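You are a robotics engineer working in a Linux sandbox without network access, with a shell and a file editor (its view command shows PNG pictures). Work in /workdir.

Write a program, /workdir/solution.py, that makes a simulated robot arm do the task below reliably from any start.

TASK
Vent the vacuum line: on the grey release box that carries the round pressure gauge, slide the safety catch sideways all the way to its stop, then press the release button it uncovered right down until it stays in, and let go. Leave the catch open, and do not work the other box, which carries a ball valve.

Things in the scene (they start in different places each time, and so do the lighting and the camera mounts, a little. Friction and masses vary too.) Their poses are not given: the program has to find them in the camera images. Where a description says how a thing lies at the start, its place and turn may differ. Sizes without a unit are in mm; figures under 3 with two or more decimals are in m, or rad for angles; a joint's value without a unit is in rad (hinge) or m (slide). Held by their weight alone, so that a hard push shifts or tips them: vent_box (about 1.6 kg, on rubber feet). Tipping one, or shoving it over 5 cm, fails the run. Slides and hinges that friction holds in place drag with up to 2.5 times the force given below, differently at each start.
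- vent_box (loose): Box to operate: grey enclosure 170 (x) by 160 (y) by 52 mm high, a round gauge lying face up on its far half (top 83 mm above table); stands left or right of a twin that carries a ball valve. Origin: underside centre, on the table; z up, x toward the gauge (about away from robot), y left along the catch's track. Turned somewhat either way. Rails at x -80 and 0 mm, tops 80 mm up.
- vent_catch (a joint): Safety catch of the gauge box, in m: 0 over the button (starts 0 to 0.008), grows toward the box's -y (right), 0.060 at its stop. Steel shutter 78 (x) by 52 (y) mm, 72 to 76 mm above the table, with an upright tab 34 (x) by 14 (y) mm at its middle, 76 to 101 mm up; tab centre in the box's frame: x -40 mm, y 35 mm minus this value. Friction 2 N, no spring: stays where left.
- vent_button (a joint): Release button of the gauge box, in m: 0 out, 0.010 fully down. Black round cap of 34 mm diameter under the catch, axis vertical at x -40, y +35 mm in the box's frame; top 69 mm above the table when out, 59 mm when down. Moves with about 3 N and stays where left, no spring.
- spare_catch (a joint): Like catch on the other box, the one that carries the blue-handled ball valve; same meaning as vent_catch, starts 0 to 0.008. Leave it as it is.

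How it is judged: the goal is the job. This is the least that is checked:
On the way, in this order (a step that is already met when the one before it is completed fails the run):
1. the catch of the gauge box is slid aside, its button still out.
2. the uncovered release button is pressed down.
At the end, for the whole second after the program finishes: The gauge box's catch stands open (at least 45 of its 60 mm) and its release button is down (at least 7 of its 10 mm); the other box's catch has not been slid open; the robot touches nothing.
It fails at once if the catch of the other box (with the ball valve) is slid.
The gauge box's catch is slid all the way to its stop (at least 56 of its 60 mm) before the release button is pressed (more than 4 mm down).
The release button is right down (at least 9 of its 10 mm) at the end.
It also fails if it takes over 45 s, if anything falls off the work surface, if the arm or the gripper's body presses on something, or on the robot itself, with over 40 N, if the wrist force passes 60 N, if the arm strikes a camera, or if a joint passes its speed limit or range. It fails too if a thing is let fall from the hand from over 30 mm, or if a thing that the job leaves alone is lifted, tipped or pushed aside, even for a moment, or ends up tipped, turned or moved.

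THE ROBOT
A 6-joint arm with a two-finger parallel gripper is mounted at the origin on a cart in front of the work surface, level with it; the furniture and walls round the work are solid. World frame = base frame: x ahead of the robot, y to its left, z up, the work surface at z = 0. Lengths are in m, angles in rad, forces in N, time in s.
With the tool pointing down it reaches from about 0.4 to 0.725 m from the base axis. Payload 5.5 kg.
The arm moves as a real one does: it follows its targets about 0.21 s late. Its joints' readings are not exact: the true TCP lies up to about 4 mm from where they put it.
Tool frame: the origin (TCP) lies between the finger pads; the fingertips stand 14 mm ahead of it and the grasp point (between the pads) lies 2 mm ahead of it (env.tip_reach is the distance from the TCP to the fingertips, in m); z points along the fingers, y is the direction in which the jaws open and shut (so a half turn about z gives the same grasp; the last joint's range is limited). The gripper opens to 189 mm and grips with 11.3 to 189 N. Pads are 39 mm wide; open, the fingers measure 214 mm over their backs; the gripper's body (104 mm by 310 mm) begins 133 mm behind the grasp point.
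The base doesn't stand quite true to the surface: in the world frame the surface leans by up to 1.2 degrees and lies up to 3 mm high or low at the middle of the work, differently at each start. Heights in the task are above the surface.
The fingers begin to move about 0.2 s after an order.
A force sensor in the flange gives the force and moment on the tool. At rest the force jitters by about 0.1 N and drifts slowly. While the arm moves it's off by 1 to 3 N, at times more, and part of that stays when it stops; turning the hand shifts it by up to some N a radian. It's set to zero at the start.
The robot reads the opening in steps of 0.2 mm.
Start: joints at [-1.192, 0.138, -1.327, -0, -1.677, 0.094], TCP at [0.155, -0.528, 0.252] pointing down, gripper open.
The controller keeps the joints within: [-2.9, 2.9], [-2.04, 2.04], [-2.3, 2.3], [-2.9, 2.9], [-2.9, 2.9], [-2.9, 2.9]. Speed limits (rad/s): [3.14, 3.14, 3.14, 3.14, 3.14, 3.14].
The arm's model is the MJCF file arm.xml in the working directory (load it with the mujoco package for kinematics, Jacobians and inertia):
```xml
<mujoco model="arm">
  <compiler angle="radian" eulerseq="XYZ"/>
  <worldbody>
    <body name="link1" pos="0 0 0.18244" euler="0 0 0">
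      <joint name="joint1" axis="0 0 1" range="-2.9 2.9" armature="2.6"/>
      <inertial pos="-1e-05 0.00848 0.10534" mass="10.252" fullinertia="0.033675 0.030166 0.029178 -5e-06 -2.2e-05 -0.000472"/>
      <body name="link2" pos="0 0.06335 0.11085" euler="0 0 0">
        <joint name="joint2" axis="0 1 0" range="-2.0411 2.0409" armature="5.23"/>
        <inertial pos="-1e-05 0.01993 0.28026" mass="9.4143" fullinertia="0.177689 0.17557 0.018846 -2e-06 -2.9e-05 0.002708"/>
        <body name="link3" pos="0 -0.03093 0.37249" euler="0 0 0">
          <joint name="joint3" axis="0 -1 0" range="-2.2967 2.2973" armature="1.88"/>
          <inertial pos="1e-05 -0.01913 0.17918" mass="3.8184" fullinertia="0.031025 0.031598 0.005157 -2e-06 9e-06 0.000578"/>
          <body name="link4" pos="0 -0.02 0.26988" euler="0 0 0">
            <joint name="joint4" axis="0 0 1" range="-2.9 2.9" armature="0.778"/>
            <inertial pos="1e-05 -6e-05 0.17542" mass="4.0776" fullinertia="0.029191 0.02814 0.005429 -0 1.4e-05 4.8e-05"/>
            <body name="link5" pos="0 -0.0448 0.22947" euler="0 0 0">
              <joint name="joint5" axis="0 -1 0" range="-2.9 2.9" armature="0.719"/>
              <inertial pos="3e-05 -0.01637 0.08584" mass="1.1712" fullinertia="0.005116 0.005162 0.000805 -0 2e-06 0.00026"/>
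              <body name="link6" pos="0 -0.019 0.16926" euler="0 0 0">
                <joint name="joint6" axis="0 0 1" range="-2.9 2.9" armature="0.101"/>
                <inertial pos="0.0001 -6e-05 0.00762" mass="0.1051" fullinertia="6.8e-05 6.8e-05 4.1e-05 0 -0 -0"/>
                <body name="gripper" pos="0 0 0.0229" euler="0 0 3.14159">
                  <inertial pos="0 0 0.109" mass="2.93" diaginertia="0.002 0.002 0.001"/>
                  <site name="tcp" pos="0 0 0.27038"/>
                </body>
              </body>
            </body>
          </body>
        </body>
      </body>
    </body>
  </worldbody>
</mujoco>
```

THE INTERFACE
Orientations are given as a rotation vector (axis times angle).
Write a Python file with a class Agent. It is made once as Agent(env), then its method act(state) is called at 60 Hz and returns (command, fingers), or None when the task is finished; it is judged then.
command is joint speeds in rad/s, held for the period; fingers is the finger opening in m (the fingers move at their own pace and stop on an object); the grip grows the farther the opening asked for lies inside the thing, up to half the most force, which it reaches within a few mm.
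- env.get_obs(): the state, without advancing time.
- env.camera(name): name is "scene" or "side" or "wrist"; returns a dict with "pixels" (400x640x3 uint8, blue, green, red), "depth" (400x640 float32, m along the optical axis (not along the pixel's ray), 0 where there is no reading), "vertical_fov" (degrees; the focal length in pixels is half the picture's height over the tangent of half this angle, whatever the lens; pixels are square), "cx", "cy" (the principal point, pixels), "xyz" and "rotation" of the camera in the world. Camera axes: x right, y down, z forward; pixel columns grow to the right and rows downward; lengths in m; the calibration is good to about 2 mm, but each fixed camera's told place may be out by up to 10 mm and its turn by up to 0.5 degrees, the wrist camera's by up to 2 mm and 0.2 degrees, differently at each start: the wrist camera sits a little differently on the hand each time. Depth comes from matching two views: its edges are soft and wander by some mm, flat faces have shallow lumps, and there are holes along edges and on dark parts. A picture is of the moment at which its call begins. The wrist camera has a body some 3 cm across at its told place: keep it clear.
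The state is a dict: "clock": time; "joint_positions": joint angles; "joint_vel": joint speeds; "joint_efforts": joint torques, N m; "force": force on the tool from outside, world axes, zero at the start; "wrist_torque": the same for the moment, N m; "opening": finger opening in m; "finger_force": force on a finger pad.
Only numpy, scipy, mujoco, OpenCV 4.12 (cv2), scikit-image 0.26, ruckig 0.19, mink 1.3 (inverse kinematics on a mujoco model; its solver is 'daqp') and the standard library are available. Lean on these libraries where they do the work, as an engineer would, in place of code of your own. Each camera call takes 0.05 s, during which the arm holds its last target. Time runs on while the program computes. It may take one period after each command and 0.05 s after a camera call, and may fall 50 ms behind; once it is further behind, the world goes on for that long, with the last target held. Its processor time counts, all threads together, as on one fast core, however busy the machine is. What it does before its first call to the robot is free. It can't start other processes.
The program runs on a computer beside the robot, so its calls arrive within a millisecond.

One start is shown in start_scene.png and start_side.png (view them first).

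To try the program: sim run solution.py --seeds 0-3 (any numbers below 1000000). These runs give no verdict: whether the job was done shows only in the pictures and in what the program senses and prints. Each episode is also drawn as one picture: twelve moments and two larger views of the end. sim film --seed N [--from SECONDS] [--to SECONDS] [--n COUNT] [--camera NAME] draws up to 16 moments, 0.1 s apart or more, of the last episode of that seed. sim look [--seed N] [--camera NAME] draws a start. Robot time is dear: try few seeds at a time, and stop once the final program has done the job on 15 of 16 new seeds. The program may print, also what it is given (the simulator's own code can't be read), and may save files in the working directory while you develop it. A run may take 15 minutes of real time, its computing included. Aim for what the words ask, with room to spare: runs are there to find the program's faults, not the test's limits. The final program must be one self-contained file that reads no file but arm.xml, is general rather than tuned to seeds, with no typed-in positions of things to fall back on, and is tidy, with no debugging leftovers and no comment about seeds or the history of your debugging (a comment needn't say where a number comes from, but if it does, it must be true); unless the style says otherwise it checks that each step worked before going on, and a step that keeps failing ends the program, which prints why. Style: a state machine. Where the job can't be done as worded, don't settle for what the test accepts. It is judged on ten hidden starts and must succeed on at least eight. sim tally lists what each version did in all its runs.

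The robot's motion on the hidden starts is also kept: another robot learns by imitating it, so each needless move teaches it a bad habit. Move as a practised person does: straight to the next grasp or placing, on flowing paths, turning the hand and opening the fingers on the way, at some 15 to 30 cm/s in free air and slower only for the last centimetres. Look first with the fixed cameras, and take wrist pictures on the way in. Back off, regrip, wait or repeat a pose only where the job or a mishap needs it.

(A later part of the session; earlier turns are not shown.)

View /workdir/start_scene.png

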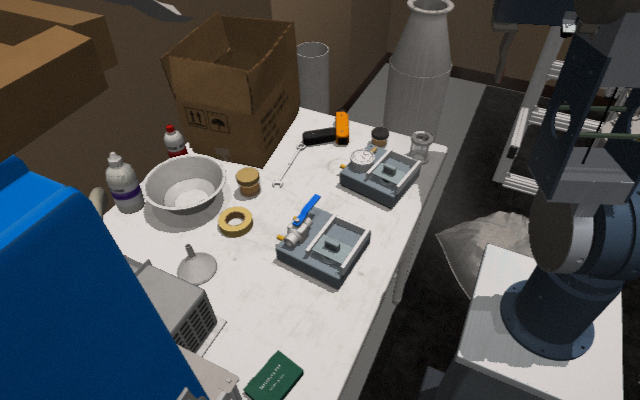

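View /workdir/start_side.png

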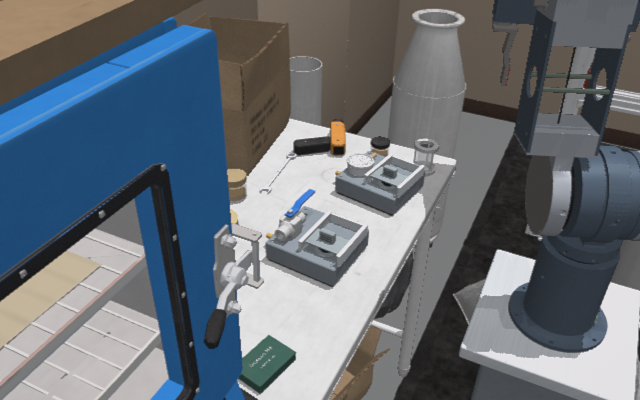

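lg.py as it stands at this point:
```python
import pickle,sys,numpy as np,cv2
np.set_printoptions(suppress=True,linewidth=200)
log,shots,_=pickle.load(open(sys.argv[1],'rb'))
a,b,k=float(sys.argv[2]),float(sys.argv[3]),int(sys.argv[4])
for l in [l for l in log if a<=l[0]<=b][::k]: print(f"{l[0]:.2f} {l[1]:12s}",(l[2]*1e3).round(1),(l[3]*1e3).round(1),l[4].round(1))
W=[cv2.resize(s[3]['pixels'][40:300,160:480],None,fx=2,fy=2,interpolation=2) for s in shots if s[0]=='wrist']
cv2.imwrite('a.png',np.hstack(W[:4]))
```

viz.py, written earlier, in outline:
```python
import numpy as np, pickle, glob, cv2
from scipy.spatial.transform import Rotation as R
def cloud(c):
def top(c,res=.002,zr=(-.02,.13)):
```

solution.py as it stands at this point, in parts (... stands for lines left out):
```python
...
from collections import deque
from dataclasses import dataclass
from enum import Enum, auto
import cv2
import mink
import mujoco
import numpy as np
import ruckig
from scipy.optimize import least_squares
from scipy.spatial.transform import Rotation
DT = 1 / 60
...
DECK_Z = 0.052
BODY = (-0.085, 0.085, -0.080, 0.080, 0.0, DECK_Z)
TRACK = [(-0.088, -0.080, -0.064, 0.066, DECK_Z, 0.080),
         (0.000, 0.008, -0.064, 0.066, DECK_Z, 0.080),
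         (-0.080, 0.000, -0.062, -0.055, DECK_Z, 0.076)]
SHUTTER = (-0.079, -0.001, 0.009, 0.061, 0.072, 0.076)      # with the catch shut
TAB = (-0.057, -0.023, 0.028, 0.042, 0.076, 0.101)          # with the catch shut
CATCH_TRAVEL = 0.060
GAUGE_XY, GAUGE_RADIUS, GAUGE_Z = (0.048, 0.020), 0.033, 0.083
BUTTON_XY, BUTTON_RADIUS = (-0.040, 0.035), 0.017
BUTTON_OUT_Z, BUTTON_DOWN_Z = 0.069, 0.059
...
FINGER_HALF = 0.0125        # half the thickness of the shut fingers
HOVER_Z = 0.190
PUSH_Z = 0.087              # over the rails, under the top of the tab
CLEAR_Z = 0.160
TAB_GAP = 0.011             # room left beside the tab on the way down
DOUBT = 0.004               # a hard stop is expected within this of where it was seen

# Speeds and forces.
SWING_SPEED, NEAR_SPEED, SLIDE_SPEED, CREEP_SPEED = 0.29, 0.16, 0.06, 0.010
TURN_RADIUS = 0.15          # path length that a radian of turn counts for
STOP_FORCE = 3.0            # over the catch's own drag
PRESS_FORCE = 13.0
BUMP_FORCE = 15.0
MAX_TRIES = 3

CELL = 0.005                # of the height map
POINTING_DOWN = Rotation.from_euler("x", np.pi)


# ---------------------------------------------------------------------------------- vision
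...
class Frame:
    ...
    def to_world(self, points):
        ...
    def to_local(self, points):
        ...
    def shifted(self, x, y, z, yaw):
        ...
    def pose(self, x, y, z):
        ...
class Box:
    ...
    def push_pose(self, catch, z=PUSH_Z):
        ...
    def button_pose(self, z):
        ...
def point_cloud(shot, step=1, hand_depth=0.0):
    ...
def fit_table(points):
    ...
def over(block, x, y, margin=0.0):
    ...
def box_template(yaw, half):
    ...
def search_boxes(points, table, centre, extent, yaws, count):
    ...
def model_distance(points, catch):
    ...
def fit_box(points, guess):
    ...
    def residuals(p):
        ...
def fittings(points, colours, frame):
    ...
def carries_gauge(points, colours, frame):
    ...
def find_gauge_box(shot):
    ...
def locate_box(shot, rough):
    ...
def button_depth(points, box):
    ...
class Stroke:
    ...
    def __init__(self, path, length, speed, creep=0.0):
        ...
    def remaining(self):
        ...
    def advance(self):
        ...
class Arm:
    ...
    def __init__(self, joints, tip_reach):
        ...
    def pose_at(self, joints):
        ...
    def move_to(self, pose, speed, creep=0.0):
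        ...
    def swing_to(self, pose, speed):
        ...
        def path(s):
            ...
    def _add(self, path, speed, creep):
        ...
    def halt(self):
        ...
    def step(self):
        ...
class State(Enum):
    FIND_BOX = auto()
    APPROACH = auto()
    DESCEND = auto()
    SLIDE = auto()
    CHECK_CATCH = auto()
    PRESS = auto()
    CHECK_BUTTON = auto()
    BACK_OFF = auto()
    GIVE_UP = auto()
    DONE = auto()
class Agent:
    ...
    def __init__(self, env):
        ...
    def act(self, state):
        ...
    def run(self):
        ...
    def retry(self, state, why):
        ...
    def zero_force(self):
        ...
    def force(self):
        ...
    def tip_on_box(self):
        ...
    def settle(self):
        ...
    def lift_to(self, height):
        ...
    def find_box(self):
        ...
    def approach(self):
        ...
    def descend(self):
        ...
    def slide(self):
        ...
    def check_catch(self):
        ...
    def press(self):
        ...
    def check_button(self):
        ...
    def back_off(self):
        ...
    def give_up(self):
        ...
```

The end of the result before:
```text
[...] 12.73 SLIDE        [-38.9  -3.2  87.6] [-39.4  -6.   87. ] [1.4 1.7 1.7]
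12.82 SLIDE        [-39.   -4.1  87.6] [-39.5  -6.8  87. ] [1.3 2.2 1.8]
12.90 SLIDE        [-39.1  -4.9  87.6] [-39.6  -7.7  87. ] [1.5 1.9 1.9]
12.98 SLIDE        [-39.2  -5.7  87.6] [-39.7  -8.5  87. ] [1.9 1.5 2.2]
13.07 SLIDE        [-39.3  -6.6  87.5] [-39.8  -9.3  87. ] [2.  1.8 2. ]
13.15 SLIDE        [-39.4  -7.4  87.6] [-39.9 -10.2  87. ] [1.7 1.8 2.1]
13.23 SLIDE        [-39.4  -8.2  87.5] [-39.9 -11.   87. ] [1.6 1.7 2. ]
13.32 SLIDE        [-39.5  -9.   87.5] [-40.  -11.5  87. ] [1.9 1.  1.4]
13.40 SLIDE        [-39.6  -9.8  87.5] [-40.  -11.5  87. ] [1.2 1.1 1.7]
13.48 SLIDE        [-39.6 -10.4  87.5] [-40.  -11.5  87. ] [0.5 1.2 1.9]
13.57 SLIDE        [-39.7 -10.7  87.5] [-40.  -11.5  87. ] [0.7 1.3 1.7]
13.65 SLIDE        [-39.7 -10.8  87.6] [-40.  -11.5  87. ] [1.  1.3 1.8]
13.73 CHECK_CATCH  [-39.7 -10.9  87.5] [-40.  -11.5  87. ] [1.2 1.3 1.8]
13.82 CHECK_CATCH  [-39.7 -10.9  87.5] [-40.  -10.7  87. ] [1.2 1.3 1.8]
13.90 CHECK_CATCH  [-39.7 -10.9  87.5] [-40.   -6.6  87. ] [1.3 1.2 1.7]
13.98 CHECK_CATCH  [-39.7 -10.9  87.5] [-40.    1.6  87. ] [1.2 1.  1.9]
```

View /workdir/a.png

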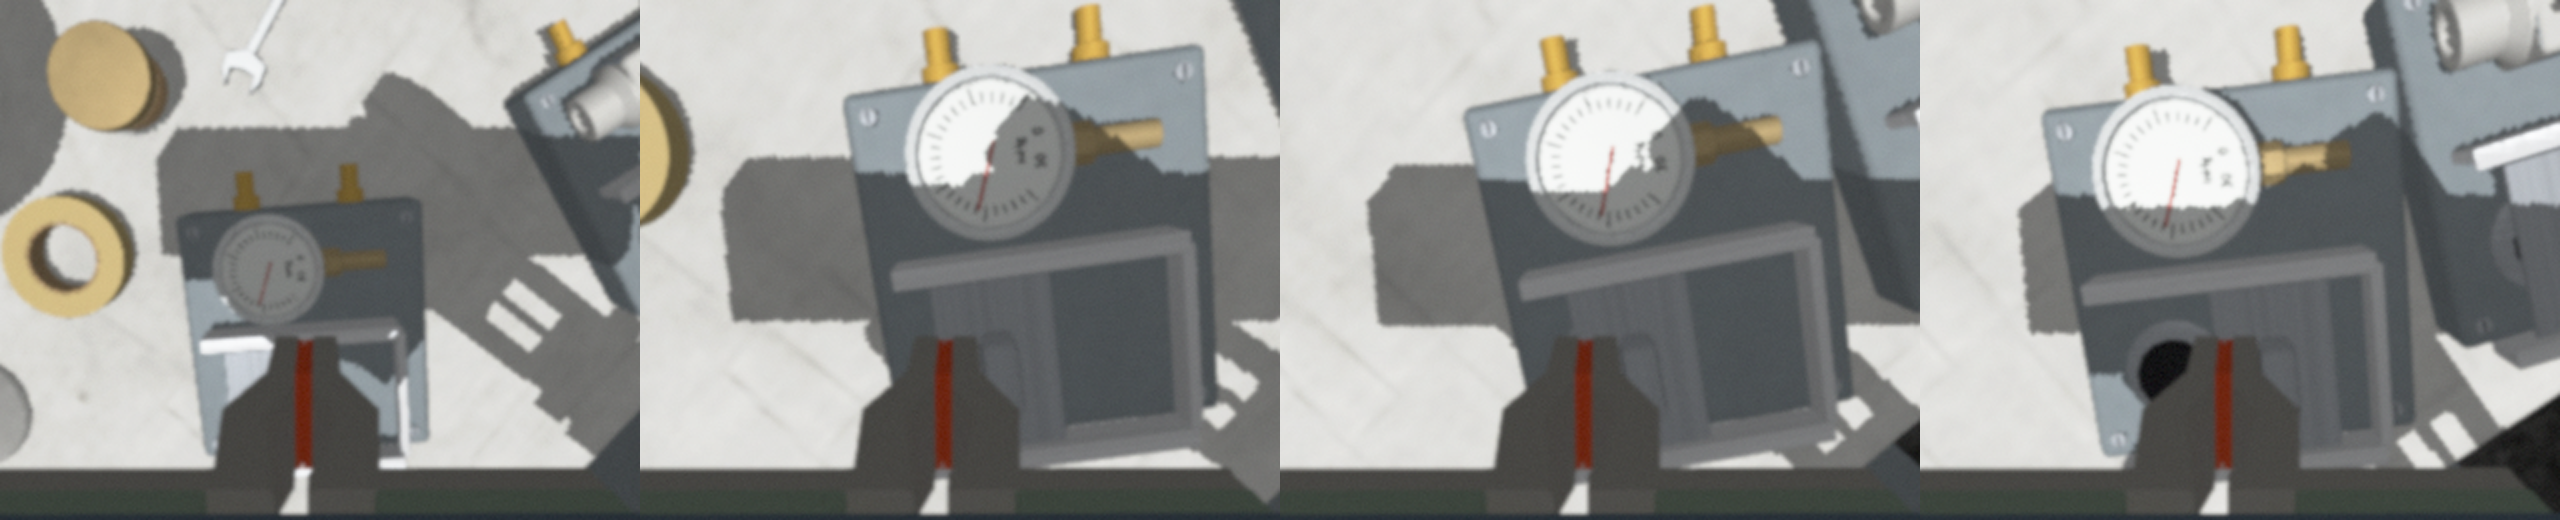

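```bash
cd /workdir; cat > exp.txt <<'E'

class Agent(Agent):
    def descend(self):
        beside = self.box.catch - 0.007
        self.arm.move_to(self.box.push_pose(beside, HOVER_Z), NEAR_SPEED)
        self.arm.move_to(self.box.push_pose(beside,0.082), NEAR_SPEED)
        yield from self.settle()
        for _ in range(20): yield
        for _ in range(1):
            points, _ = point_cloud(self.env.camera("wrist"), hand_depth=0.25)
            b=fit_box(points,self.box); print('refit',self.box.frame.to_local(b.frame.origin)*1e3,b.catch,b.match)
        self.zero_force()
        while self.force()[2]<4 and self.tip_on_box()[2]>.068:
            self.arm.goal=self.arm.goal-np.r_[0,0,.004*DT,0,0,0]; yield
        for _ in range(60): yield
        for _ in range(60):
            self.arm.goal=self.arm.goal+np.r_[0,0,np.clip((self.force()[2]-20)*1e-4,-.002,.004)*DT,0,0,0]; yield
        y=self.box.frame.to_local(self.arm.goal[:3])
        self.arm.move_to(self.box.frame.pose(y[0],y[1]-(.06-self.box.catch)-.008,y[2]),.05,creep=.012)
        while self.arm.strokes:
            self.arm.goal=self.arm.goal+np.r_[0,0,np.clip((self.force()[2]-20)*1e-4,-.002,.004)*DT,0,0,0]; yield
        for _ in range(15): yield
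        self.lift_to(PUSH_Z); yield from self.settle()
        return State.CHECK_CATCH
E
cat solution.py wrap.txt exp.txt | sed 's/^MAX_TRIES = 3/MAX_TRIES = 1/; s/^PRESS_FORCE = 13.0/PRESS_FORCE = 10.0/' > dev.py; sim run dev.py --seeds 0; python lg.py $(ls -t data/r*|head -1) 4.8 14 3
```

```text
seed 0: ran (16.33 s, 0.15 s of it while the program computed)
  peaks (forces smoothed over 0.04 s; joint_speed as a share of its limit): {'wrist_N': 44.13, 'joint_speed': 0.16}
  printed:
    0.00 FIND_BOX box [ 575.    -5.     1.9    6.8   16.7 -872.6] c=4.0 m=0.00 tip [ 126.1 -656.4  242.8] F [0. 0. 0.]
    0.22 APPROACH box [ 575.    -5.     1.9    6.8   16.7 -872.6] c=4.0 m=0.00 tip [ 126.1 -656.4  242.8] F [-0.   0.   0.1]
    3.20 DESCEND box [ 5.819e+02 -7.400e+00  2.000e-01  2.400e+00  7.500e+00 -8.484e+02] c=3.8 m=0.91 tip [ 20.4  -3.1 199. ] F [-2.7 -3.2 -0.5]
    refit [ 3.367403   -0.05135863  0.97269382] 0.0049451852076245 0.9676
    11.88 CHECK_CATCH box [ 5.819e+02 -7.400e+00  2.000e-01  2.400e+00  7.500e+00 -8.484e+02] c=3.8 m=0.91 tip [-40.3  -7.6  85.3] F [ 0.2 -0.  -0.6]
    12.10 PRESS box [ 579.2   -8.6    1.3    2.5    7.5 -832.3] c=60.9 m=0.88 tip [-38.4  -3.   86.3] F [ 0.2  0.  -1.6]
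    13.75 CHECK_BUTTON box [ 579.2   -8.6    1.3    2.5    7.5 -832.3] c=60.9 m=0.88 tip [-38.9  36.6  59. ] F [ 1.8  4.3 10.3]
    Vented: catch open 58.6 mm, button down 9.7 mm.
    14.98 DONE box [ 5.764e+02 -1.130e+01  8.000e-01  2.600e+00  7.400e+00 -8.258e+02] c=58.6 m=0.89 tip [-40.4  39.8 158.9] F [-0.1  0.6 -0. ]
    data/r3290824353.pkl
seed 0 drawn, picture: /workdir/pics/film_9_0.png
1 run
4.80 DESCEND      [-39.8  58.1  82.7] [-40.   57.7  82. ] [-3.3 -3.9  0.3]
4.85 DESCEND      [-39.8  58.   82.6] [-40.   57.7  82. ] [-3.2 -3.9  0.4]
4.95 DESCEND      [-39.8  58.   82.5] [-40.   57.7  81.8] [-0.1  0.2 -0. ]
5.00 DESCEND      [-39.8  58.   82.5] [-40.   57.7  81.6] [-0.1  0.2 -0. ]
5.05 DESCEND      [-39.8  58.   82.4] [-40.   57.7  81.4] [-0.1 -0.1  0. ]
5.10 DESCEND      [-39.8  58.   82.3] [-40.   57.7  81.2] [-0.  -0.  -0.1]
5.15 DESCEND      [-39.8  58.   82.2] [-40.   57.7  81. ] [-0.2 -0.2 -0.1]
5.20 DESCEND      [-39.8  58.   82.1] [-40.   57.7  80.8] [ 0.1 -0.4 -0.1]
5.25 DESCEND      [-39.8  58.   81.9] [-40.   57.7  80.6] [ 0.2 -0.3  0.3]
5.30 DESCEND      [-39.8  58.   81.7] [-40.   57.7  80.4] [ 0.2  0.1 -0. ]
5.35 DESCEND      [-39.8  58.   81.5] [-40.   57.7  80.2] [-0.1  0.   0.1]
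5.40 DESCEND      [-39.8  58.   81.3] [-40.   57.7  80. ] [-0.1  0.2 -0. ]
5.45 DESCEND      [-39.8  58.   81.1] [-40.   57.7  79.8] [-0.1  0.  -0.1]
5.50 DESCEND      [-39.8  58.   80.9] [-40.   57.7  79.6] [-0.  -0.1 -0.1]
5.55 DESCEND      [-39.8  57.9  80.7] [-40.   57.7  79.4] [ 0.2 -0.1  0.1]
5.60 DESCEND      [-39.8  57.9  80.5] [-40.   57.7  79.2] [ 0.1 -0.2 -0.1]
5.65 DESCEND      [-39.8  58.   80.3] [-40.   57.7  79. ] [-0.2 -0.1  0.1]
5.70 DESCEND      [-39.8  58.   80.1] [-40.   57.7  78.8] [0.1 0.1 0.1]
5.75 DESCEND      [-39.8  57.9  79.9] [-40.   57.7  78.6] [ 0.4  0.1 -0. ]
5.80 DESCEND      [-39.8  58.   79.7] [-40.   57.7  78.4] [ 0.2  0.1 -0.2]
5.85 DESCEND      [-39.8  58.   79.5] [-40.   57.7  78.2] [ 0.1  0.3 -0.3]
5.90 DESCEND      [-39.8  57.9  79.3] [-40.   57.7  78. ] [0.2 0.2 0. ]
5.95 DESCEND      [-39.8  57.9  79.1] [-40.   57.7  77.8] [ 0.3  0.5 -0.2]
6.00 DESCEND      [-39.8  57.9  78.9] [-40.   57.7  77.6] [0.3 0.3 0.1]
6.05 DESCEND      [-39.8  57.9  78.7] [-40.   57.7  77.4] [ 0.   0.3 -0.2]
6.10 DESCEND      [-39.8  57.9  78.5] [-40.   57.7  77.2] [-0.2  0.6 -0.2]
6.15 DESCEND      [-39.8  57.9  78.3] [-40.   57.7  77. ] [-0.   0.4 -0.5]
6.20 DESCEND      [-39.8  57.9  78.1] [-40.   57.7  76.8] [-0.1  0.4 -0.2]
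6.25 DESCEND      [-39.8  57.9  77.9] [-40.   57.7  76.6] [ 0.1  0.2 -0.3]
6.30 DESCEND      [-39.8  58.   77.7] [-40.   57.7  76.4] [ 0.   0.1 -0.5]
6.35 DESCEND      [-39.8  57.9  77.5] [-40.   57.7  76.2] [ 0.1  0.5 -0.3]
6.40 DESCEND      [-39.8  57.9  77.3] [-40.   57.7  76. ] [ 0.1  0.4 -0.4]
6.45 DESCEND      [-39.8  58.   77.2] [-40.   57.7  75.8] [-0.4  0.2  2.1]
6.50 DESCEND      [-39.8  58.   77.1] [-40.   57.7  75.7] [-1.1 -0.1  5.3]
6.55 DESCEND      [-39.7  58.   77.1] [-40.   57.7  75.7] [-1.5 -0.7  7.9]
6.60 DESCEND      [-39.8  58.   77.1] [-40.   57.7  75.7] [-1.9 -1.  10. ]
6.65 DESCEND      [-39.8  58.   77. ] [-40.   57.7  75.7] [-2.5 -1.1 11.5]
6.70 DESCEND      [-39.8  58.   77. ] [-40.   57.7  75.7] [-2.5 -1.3 12.4]
6.75 DESCEND      [-39.7  58.   77. ] [-40.   57.7  75.7] [-2.8 -1.4 13.2]
6.80 DESCEND      [-39.8  58.   77. ] [-40.   57.7  75.7] [-3.  -1.5 13.5]
6.85 DESCEND      [-39.7  58.   77. ] [-40.   57.7  75.7] [-3.  -1.6 13.7]
6.90 DESCEND      [-39.7  58.   77. ] [-40.   57.7  75.7] [-3.1 -1.8 13.8]
6.95 DESCEND      [-39.7  58.   77. ] [-40.   57.7  75.7] [-3.1 -1.7 13.9]
7.00 DESCEND      [-39.7  58.   77. ] [-40.   57.7  75.7] [-3.3 -1.7 13.9]
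7.05 DESCEND      [-39.7  58.   77. ] [-40.   57.7  75.7] [-3.  -1.7 14. ]
7.10 DESCEND      [-39.7  58.   77. ] [-40.   57.7  75.7] [-3.1 -1.6 13.9]
7.15 DESCEND      [-39.7  58.   77. ] [-40.   57.7  75.7] [-3.1 -1.8 13.9]
7.20 DESCEND      [-39.7  58.   77. ] [-40.   57.7  75.7] [-3.3 -1.7 14. ]
7.25 DESCEND      [-39.7  58.   77. ] [-40.   57.7  75.7] [-3.1 -1.8 14. ]
7.30 DESCEND      [-39.7  58.   77. ] [-40.   57.7  75.7] [-3.2 -1.7 14. ]
7.35 DESCEND      [-39.7  58.   77. ] [-40.   57.7  75.7] [-3.3 -1.6 14. ]
7.40 DESCEND      [-39.7  58.   77. ] [-40.   57.7  75.7] [-3.1 -1.7 14. ]
7.45 DESCEND      [-39.7  58.   77. ] [-40.   57.7  75.7] [-3.1 -1.7 14. ]
7.50 DESCEND      [-39.7  58.   77. ] [-40.   57.7  75.7] [-3.  -1.7 14. ]
7.55 DESCEND      [-39.7  58.   77. ] [-40.   57.7  75.7] [-3.1 -1.7 14. ]
7.60 DESCEND      [-39.7  58.   77. ] [-40.   57.7  75.7] [-3.1 -1.7 14.1]
7.65 DESCEND      [-39.7  58.   77. ] [-40.   57.7  75.6] [-3.1 -1.7 14.2]
7.70 DESCEND      [-39.7  58.   77. ] [-40.   57.7  75.6] [-3.1 -1.7 13.9]
7.75 DESCEND      [-39.7  58.   77. ] [-40.   57.7  75.6] [-3.1 -1.5 14. ]
7.80 DESCEND      [-39.7  58.   77. ] [-40.   57.7  75.5] [-3.1 -1.5 13.8]
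7.85 DESCEND      [-39.7  58.   77. ] [-40.   57.7  75.5] [-3.2 -1.7 14. ]
7.90 DESCEND      [-39.7  58.   77. ] [-40.   57.7  75.5] [-3.1 -1.8 13.9]
7.95 DESCEND      [-39.7  58.   77. ] [-40.   57.7  75.4] [-3.2 -1.5 13.9]
8.00 DESCEND      [-39.7  58.   77. ] [-40.   57.7  75.4] [-3.1 -1.6 13.9]
8.05 DESCEND      [-39.7  58.   77. ] [-40.   57.7  75.4] [-3.1 -1.7 14. ]
8.10 DESCEND      [-39.7  58.   77. ] [-40.   57.7  75.4] [-3.1 -1.4 14. ]
8.15 DESCEND      [-39.7  58.   77. ] [-39.9  57.7  75.3] [-3.3 -1.8 13.9]
8.20 DESCEND      [-39.7  58.   77. ] [-39.9  57.7  75.3] [-3.7 -3.2 14.1]
8.25 DESCEND      [-39.7  58.   77. ] [-39.9  57.7  75.3] [-3.8 -3.2 14.4]
8.30 DESCEND      [-39.7  58.   77. ] [-39.9  57.7  75.2] [-3.9 -3.1 14.1]
8.35 DESCEND      [-39.7  58.   77. ] [-39.9  57.7  75.2] [-3.8 -3.2 14.3]
8.40 DESCEND      [-39.7  58.   77. ] [-39.9  57.7  75.2] [-3.8 -3.2 14.1]
8.45 DESCEND      [-39.7  58.   77. ] [-39.9  57.7  75.1] [-3.8 -3.1 14.2]
8.50 DESCEND      [-39.7  58.   77. ] [-39.9  57.7  75.1] [-3.8 -3.1 14.2]
8.55 DESCEND      [-39.7  58.   77. ] [-39.9  57.2  75.1] [-3.9 -3.3 14.1]
8.60 DESCEND      [-39.7  58.   76.9] [-39.9  55.8  75.1] [-3.9 -2.4 18.4]
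8.65 DESCEND      [-39.7  58.   76.8] [-39.9  53.6  75.1] [-4.4 -2.5 23.4]
8.70 DESCEND      [-39.7  58.   76.6] [-39.9  51.1  75.1] [-5.  -0.9 32.5]
8.75 DESCEND      [-39.7  58.   76.4] [-39.9  48.6  75.2] [-5.6  2.3 45.5]
8.80 DESCEND      [-39.8  57.9  76.5] [-40.   46.1  75.4] [-3.3  5.7 43.7]
8.85 DESCEND      [-39.9  57.   76.6] [-40.   43.6  75.5] [-0.8  6.2 40.7]
8.90 DESCEND      [-39.9  55.3  76.6] [-40.   41.1  75.6] [ 0.6  5.6 39.3]
8.95 DESCEND      [-39.9  53.1  76.6] [-40.   38.6  75.7] [ 1.2  4.7 38.7]
9.00 DESCEND      [-39.9  50.9  76.6] [-40.   36.1  75.8] [ 2.3  4.6 38.1]
9.05 DESCEND      [-39.9  48.5  76.6] [-40.   33.6  75.8] [ 2.5  4.5 36.7]
9.10 DESCEND      [-39.9  46.   76.6] [-40.   31.1  75.9] [ 2.4  4.4 35.4]
9.15 DESCEND      [-39.9  43.5  76.7] [-40.   28.6  76. ] [ 2.9  5.2 34.6]
9.20 DESCEND      [-40.   41.   76.6] [-40.   26.1  76.1] [ 3.2  5.3 33.6]
9.25 DESCEND      [-40.   38.5  76.7] [-40.   23.6  76.1] [ 3.1  5.  32.6]
9.30 DESCEND      [-40.   35.9  76.7] [-40.   21.1  76.2] [ 3.4  5.5 32.1]
9.35 DESCEND      [-40.   33.4  76.7] [-40.   18.6  76.2] [ 3.6  5.9 30.8]
9.40 DESCEND      [-40.   30.9  76.7] [-40.   16.1  76.3] [ 3.4  5.6 30.1]
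9.45 DESCEND      [-40.   28.3  76.7] [-40.   13.6  76.3] [ 3.4  5.2 29.7]
9.50 DESCEND      [-40.   25.8  76.7] [-40.   11.1  76.4] [ 3.9  5.2 28.7]
9.55 DESCEND      [-40.   23.2  76.7] [-40.    8.6  76.4] [ 3.9  5.4 27.8]
9.60 DESCEND      [-40.   20.7  76.7] [-40.    6.8  76.5] [ 4.1  5.3 28.1]
9.65 DESCEND      [-40.   18.2  76.7] [-40.    5.8  76.5] [ 4.5  5.3 27.4]
9.70 DESCEND      [-40.   15.8  76.7] [-40.    5.3  76.5] [ 4.5  4.6 26.7]
9.75 DESCEND      [-40.   13.7  76.7] [-40.    4.8  76.6] [ 4.3  4.4 25.6]
9.80 DESCEND      [-40.   12.1  76.7] [-40.    4.3  76.6] [ 4.2  4.6 25.5]
9.85 DESCEND      [-40.   10.8  76.7] [-40.    3.8  76.6] [ 4.5  5.1 25.6]
9.90 DESCEND      [-40.    9.8  76.7] [-40.    3.3  76.7] [ 4.3  4.7 25.1]
9.95 DESCEND      [-40.    8.9  76.7] [-40.    2.8  76.7] [ 4.3  4.9 25.2]
10.00 DESCEND      [-40.    8.2  76.7] [-40.    2.3  76.7] [ 4.5  4.6 24.7]
10.05 DESCEND      [-40.    7.6  76.7] [-40.    1.8  76.7] [ 4.3  4.8 24.2]
10.10 DESCEND      [-40.    7.   76.7] [-40.    1.3  76.7] [ 4.6  5.2 24.3]
10.15 DESCEND      [-40.    6.4  76.7] [-40.    0.8  76.8] [ 4.8  5.7 23.9]
10.20 DESCEND      [-40.    5.9  76.7] [-40.    0.3  76.8] [ 4.6  5.4 23.6]
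10.25 DESCEND      [-40.    5.3  76.7] [-40.   -0.2  76.8] [ 4.7  5.  23.5]
10.30 DESCEND      [-40.    5.2  76.8] [-40.   -0.7  76.8] [ 3. 10. 22.]
10.35 DESCEND      [-39.9   5.1  76.8] [-40.   -1.2  76.8] [ 1.4 12.5 20.5]
10.40 DESCEND      [-40.    4.6  76.8] [-40.   -1.7  76.8] [ 1.8 11.5 20.6]
10.45 DESCEND      [-40.    4.2  76.8] [-40.   -2.2  76.8] [ 1.7 11.8 20.4]
10.50 DESCEND      [-40.1   3.7  76.8] [-40.   -2.7  76.8] [ 1.5 12.2 20.4]
10.55 DESCEND      [-40.1   3.2  76.8] [-40.   -3.2  76.8] [ 1.3 12.  20.2]
10.60 DESCEND      [-40.1   2.6  76.8] [-40.   -3.7  76.8] [ 1.2 11.8 20.5]
10.65 DESCEND      [-40.2   2.1  76.8] [-40.   -4.2  76.8] [ 1.3 11.8 20.7]
10.70 DESCEND      [-40.2   1.6  76.8] [-40.   -4.7  76.8] [ 1.3 11.6 20.9]
10.75 DESCEND      [-40.2   1.1  76.8] [-40.   -5.2  76.8] [ 0.9 11.8 20.8]
10.80 DESCEND      [-40.2   0.6  76.8] [-40.   -5.7  76.8] [ 0.5 11.3 20.8]
10.85 DESCEND      [-40.2   0.1  76.8] [-40.   -6.2  76.8] [ 0.6 12.1 20.4]
10.90 DESCEND      [-40.2  -0.4  76.8] [-40.   -6.5  76.9] [ 0.4 11.7 20.8]
10.95 DESCEND      [-40.2  -0.9  76.8] [-40.   -6.5  76.9] [ 0.6 12.3 20.1]
11.00 DESCEND      [-40.2  -1.4  76.8] [-40.   -6.5  76.9] [ 0.5 11.9 19.9]
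11.05 DESCEND      [-40.2  -1.8  76.8] [-40.   -6.5  76.9] [ 0.7 12.1 19.8]
11.10 DESCEND      [-40.3  -2.1  76.8] [-40.   -6.5  76.9] [ 0.8 11.4 19.5]
11.15 DESCEND      [-40.3  -2.2  76.8] [-40.   -6.5  76.9] [ 0.8 11.7 19.5]
11.20 DESCEND      [-40.2  -2.3  76.8] [-40.   -6.5  77.1] [-0.1 11.5 19.7]
11.25 DESCEND      [-40.3  -2.4  76.8] [-40.   -6.5  78.2] [-0.1 11.7 19.6]
11.30 DESCEND      [-40.3  -2.4  76.8] [-40.   -6.5  80.2] [ 0.  11.2 19.1]
11.35 DESCEND      [-40.2  -2.4  76.8] [-40.   -6.5  82.7] [-0.7 10.1 16.6]
11.40 DESCEND      [-40.2  -2.5  76.9] [-40.   -6.5  85. ] [-1.4  7.7 12.6]
11.45 DESCEND      [-40.3  -2.9  77.1] [-40.   -6.5  86.5] [0.  5.3 5.1]
11.50 DESCEND      [-41.2  -4.4  77.3] [-40.   -6.5  87. ] [ 0.3  1.  -1.8]
11.55 DESCEND      [-42.1  -6.4  77.9] [-40.   -6.5  87. ] [-0.2  0.4 -1. ]
11.60 DESCEND      [-42.7  -7.9  78.7] [-40.   -6.5  87. ] [-0.5  0.3 -0.6]
11.65 DESCEND      [-42.8  -8.8  79.7] [-40.   -6.5  87. ] [-0.5 -0.4 -0.7]
11.70 DESCEND      [-42.3  -8.8  81.2] [-40.   -6.5  87. ] [ 0.1 -0.3 -0.4]
11.75 DESCEND      [-41.7  -8.4  82.6] [-40.   -6.5  87. ] [ 0.8  0.3 -0.2]
11.80 DESCEND      [-41.1  -8.   83.9] [-40.   -6.5  87. ] [ 0.5  0.4 -0.2]
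11.85 DESCEND      [-40.6  -7.7  84.8] [-40.   -6.5  87. ] [ 0.3  0.1 -0.5]
11.90 CHECK_CATCH  [-40.2  -7.5  85.6] [-40.   -6.5  87. ] [ 0.4  0.2 -0.8]
11.95 CHECK_CATCH  [-39.9  -7.3  86.1] [-40.  -6.  87.] [ 0.8  1.  -0.7]
12.00 CHECK_CATCH  [-39.7  -7.2  86.4] [-40.   -4.5  87. ] [ 0.4  0.6 -0.8]
12.05 CHECK_CATCH  [-39.6  -6.9  86.8] [-40.   -1.6  87. ] [ 0.3  0.2 -1.4]
12.10 PRESS        [-38.4  -3.   86.3] [-39.    6.3  86. ] [ 0.2  0.  -1.6]
12.20 PRESS        [-36.8  -0.5  88.4] [-39.   11.7  86. ] [ 0.4 -0.2  0.1]
12.25 PRESS        [-36.5   1.2  88.6] [-39.2  17.1  86.3] [-0.  -0.5  0.1]
12.30 PRESS        [-36.5   3.6  88.5] [-39.7  22.1  86.6] [-0.5 -1.3 -0.6]
12.35 PRESS        [-36.7   7.   88.2] [-40.   26.7  86.9] [-0.2 -0.4 -0.2]
12.40 PRESS        [-37.   11.1  88. ] [-40.1  30.6  87. ] [-0.3 -0.1 -0.6]
12.45 PRESS        [-37.5  15.5  87.9] [-40.   33.3  86.5] [-0.7  0.2 -0.2]
12.50 PRESS        [-37.9  19.9  87.8] [-40.   34.6  85. ] [-0.5  1.5  0.2]
12.55 PRESS        [-38.3  24.   87.7] [-40.   35.   82.5] [-0.7  2.   0.3]
12.60 PRESS        [-38.6  27.5  87.2] [-40.   35.   79.6] [-0.3  2.5  0.5]
12.65 PRESS        [-39.   29.8  86.3] [-40.   35.   76.6] [-0.  2.  1.]
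12.70 PRESS        [-39.8  30.7  84.7] [-40.   35.   73.6] [0.5 1.4 0.4]
12.75 PRESS        [-40.2  31.3  82.8] [-40.   35.   70.6] [-1.1 -0.5  0. ]
12.80 PRESS        [-39.6  33.1  81.2] [-40.   35.   67.6] [-0.8  0.6 -0.3]
12.85 PRESS        [-38.6  35.2  79.8] [-40.   35.   65.2] [-0.2  0.4 -0. ]
12.90 PRESS        [-37.5  37.1  78.5] [-40.   35.   63.8] [0.1 1.1 1.2]
12.95 PRESS        [-37.5  38.   76. ] [-40.   35.   63.1] [1.2 1.1 1.2]
13.00 PRESS        [-37.9  37.8  73. ] [-40.   35.   62.6] [0.8 1.1 0.5]
13.05 PRESS        [-38.3  37.3  70.3] [-40.   35.   62.1] [ 0.8  0.9 -0.4]
13.10 PRESS        [-38.5  37.   68.3] [-40.   35.   61.6] [0.6 2.6 2.6]
13.15 PRESS        [-38.5  37.   66.9] [-40.   35.   61.1] [1.3 3.  5.2]
13.20 PRESS        [-38.6  37.   65.7] [-40.   35.   60.6] [2.  4.2 5.4]
13.25 PRESS        [-38.6  36.9  64.7] [-40.   35.   60.1] [2.9 4.9 5.1]
13.30 PRESS        [-38.8  36.7  63.8] [-40.   35.   59.6] [2.9 4.3 4.6]
13.35 PRESS        [-38.8  36.6  63.1] [-40.   35.   59.1] [2.8 4.3 5.1]
13.40 PRESS        [-38.9  36.5  62.5] [-40.   35.   58.6] [2.5 4.5 5. ]
13.45 PRESS        [-38.9  36.5  61.9] [-40.   35.   58.1] [1.9 4.5 5.5]
13.50 PRESS        [-38.9  36.5  61.4] [-40.   35.   57.6] [1.8 4.5 5.2]
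13.55 PRESS        [-38.9  36.5  60.9] [-40.   35.   57.1] [1.8 4.9 5.2]
13.60 PRESS        [-38.9  36.5  60.4] [-40.   35.   56.6] [2.1 4.6 5.2]
13.65 PRESS        [-38.9  36.5  59.9] [-40.   35.   56.1] [2.4 4.6 5. ]
13.70 PRESS        [-38.9  36.5  59.4] [-40.   35.   55.6] [2.6 4.9 5.1]
13.75 CHECK_BUTTON [-38.9  36.6  59. ] [-40.   35.   55.3] [ 1.8  4.3 10.3]
13.80 CHECK_BUTTON [-38.8  36.6  58.9] [-40.   35.   55.5] [ 0.4  2.7 19.2]
13.85 CHECK_BUTTON [-38.8  36.6  58.9] [-40.   35.   56.6] [-0.6  1.3 24.9]
13.90 CHECK_BUTTON [-38.8  36.6  58.9] [-40.  35.  59.] [-1.4  0.5 28.4]
13.95 CHECK_BUTTON [-38.8  36.6  58.8] [-40.  35.  63.] [-1.7  0.5 28.8]
14.00 CHECK_BUTTON [-38.8  36.6  58.9] [-40.   35.   68.4] [-1.5  0.5 28.8]
```

```bash
cd /workdir; cat > fitv.py <<'E'
import pickle,glob,sys,time,numpy as np,cv2
import solution as S
from viz import scat
I=[]
for f in sys.argv[1:]:
    log,shots,_=pickle.load(open(f,'rb'))
    b=S.find_gauge_box(shots[0][3]); b=S.locate_box(shots[1][3],b); b0=b
    for k,(n,t,name,c) in enumerate(shots[1:]):
        P,_=S.point_cloud(c,hand_depth=.25)
        if k==2: b=S.Box(b.frame,.06)
        for i in range(3):
            b=S.fit_box(P,b); print(k,(b0.frame.to_local(b.frame.origin)*1e3).round(1),round(b.frame.pose(0,0,0)[5],4),round(b.catch*1e3,1),b.match)
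        L=b.frame.to_local(P)*1e3;L=L[(abs(L[:,:2])<100).all(1)&(L[:,2]>20)]
        im=scat(L[:,0],L[:,1],L[:,2],45,105,s=4)
        px=lambda x,y:(int((x*1e3+100)*4),int((100-y*1e3)*4))
        for j,B in enumerate([S.BODY,*S.TRACK,S.SHUTTER,S.TAB]):
            o=b.catch*(j>3);cv2.rectangle(im,px(B[0],B[2]-o),px(B[1],B[3]-o),(255,255,255))
        cv2.circle(im,px(*S.GAUGE_XY),int(S.GAUGE_RADIUS*4e3),(255,255,255));cv2.circle(im,px(*S.BUTTON_XY),68,(255,255,255));I.append(im)
cv2.imwrite('a.png',np.vstack([np.hstack(I[:2]),np.hstack(I[2:4])]))
E
python fitv.py data/r3290824353.pkl
```

View /workdir/a.png

```text
0 [-0.2  0.2 -0. ] -0.8543 3.3 0.908
0 [-0.1  0.4 -0. ] -0.8477 4.1 0.9124
0 [-0.2  0.2 -0. ] -0.8502 4.1 0.9116
1 [ 3.4 -0.2  1. ] -0.8302 4.7 0.9712
1 [ 3.6 -0.3  1. ] -0.8305 4.4 0.9612
1 [ 3.8 -0.   1. ] -0.8285 4.6 0.9648
2 [-0.8 -2.7  1. ] -0.8284 61.1 0.8752
2 [-1.1 -2.7  1. ] -0.8237 60.7 0.8824
2 [-1.1 -2.7  1. ] -0.8239 61.0 0.8852
3 [-0.7 -6.9  0.6] -0.8281 58.4 0.8888
3 [-0.6 -6.8  0.6] -0.8229 58.2 0.8932
3 [-0.6 -6.7  0.6] -0.8236 58.3 0.8908
```

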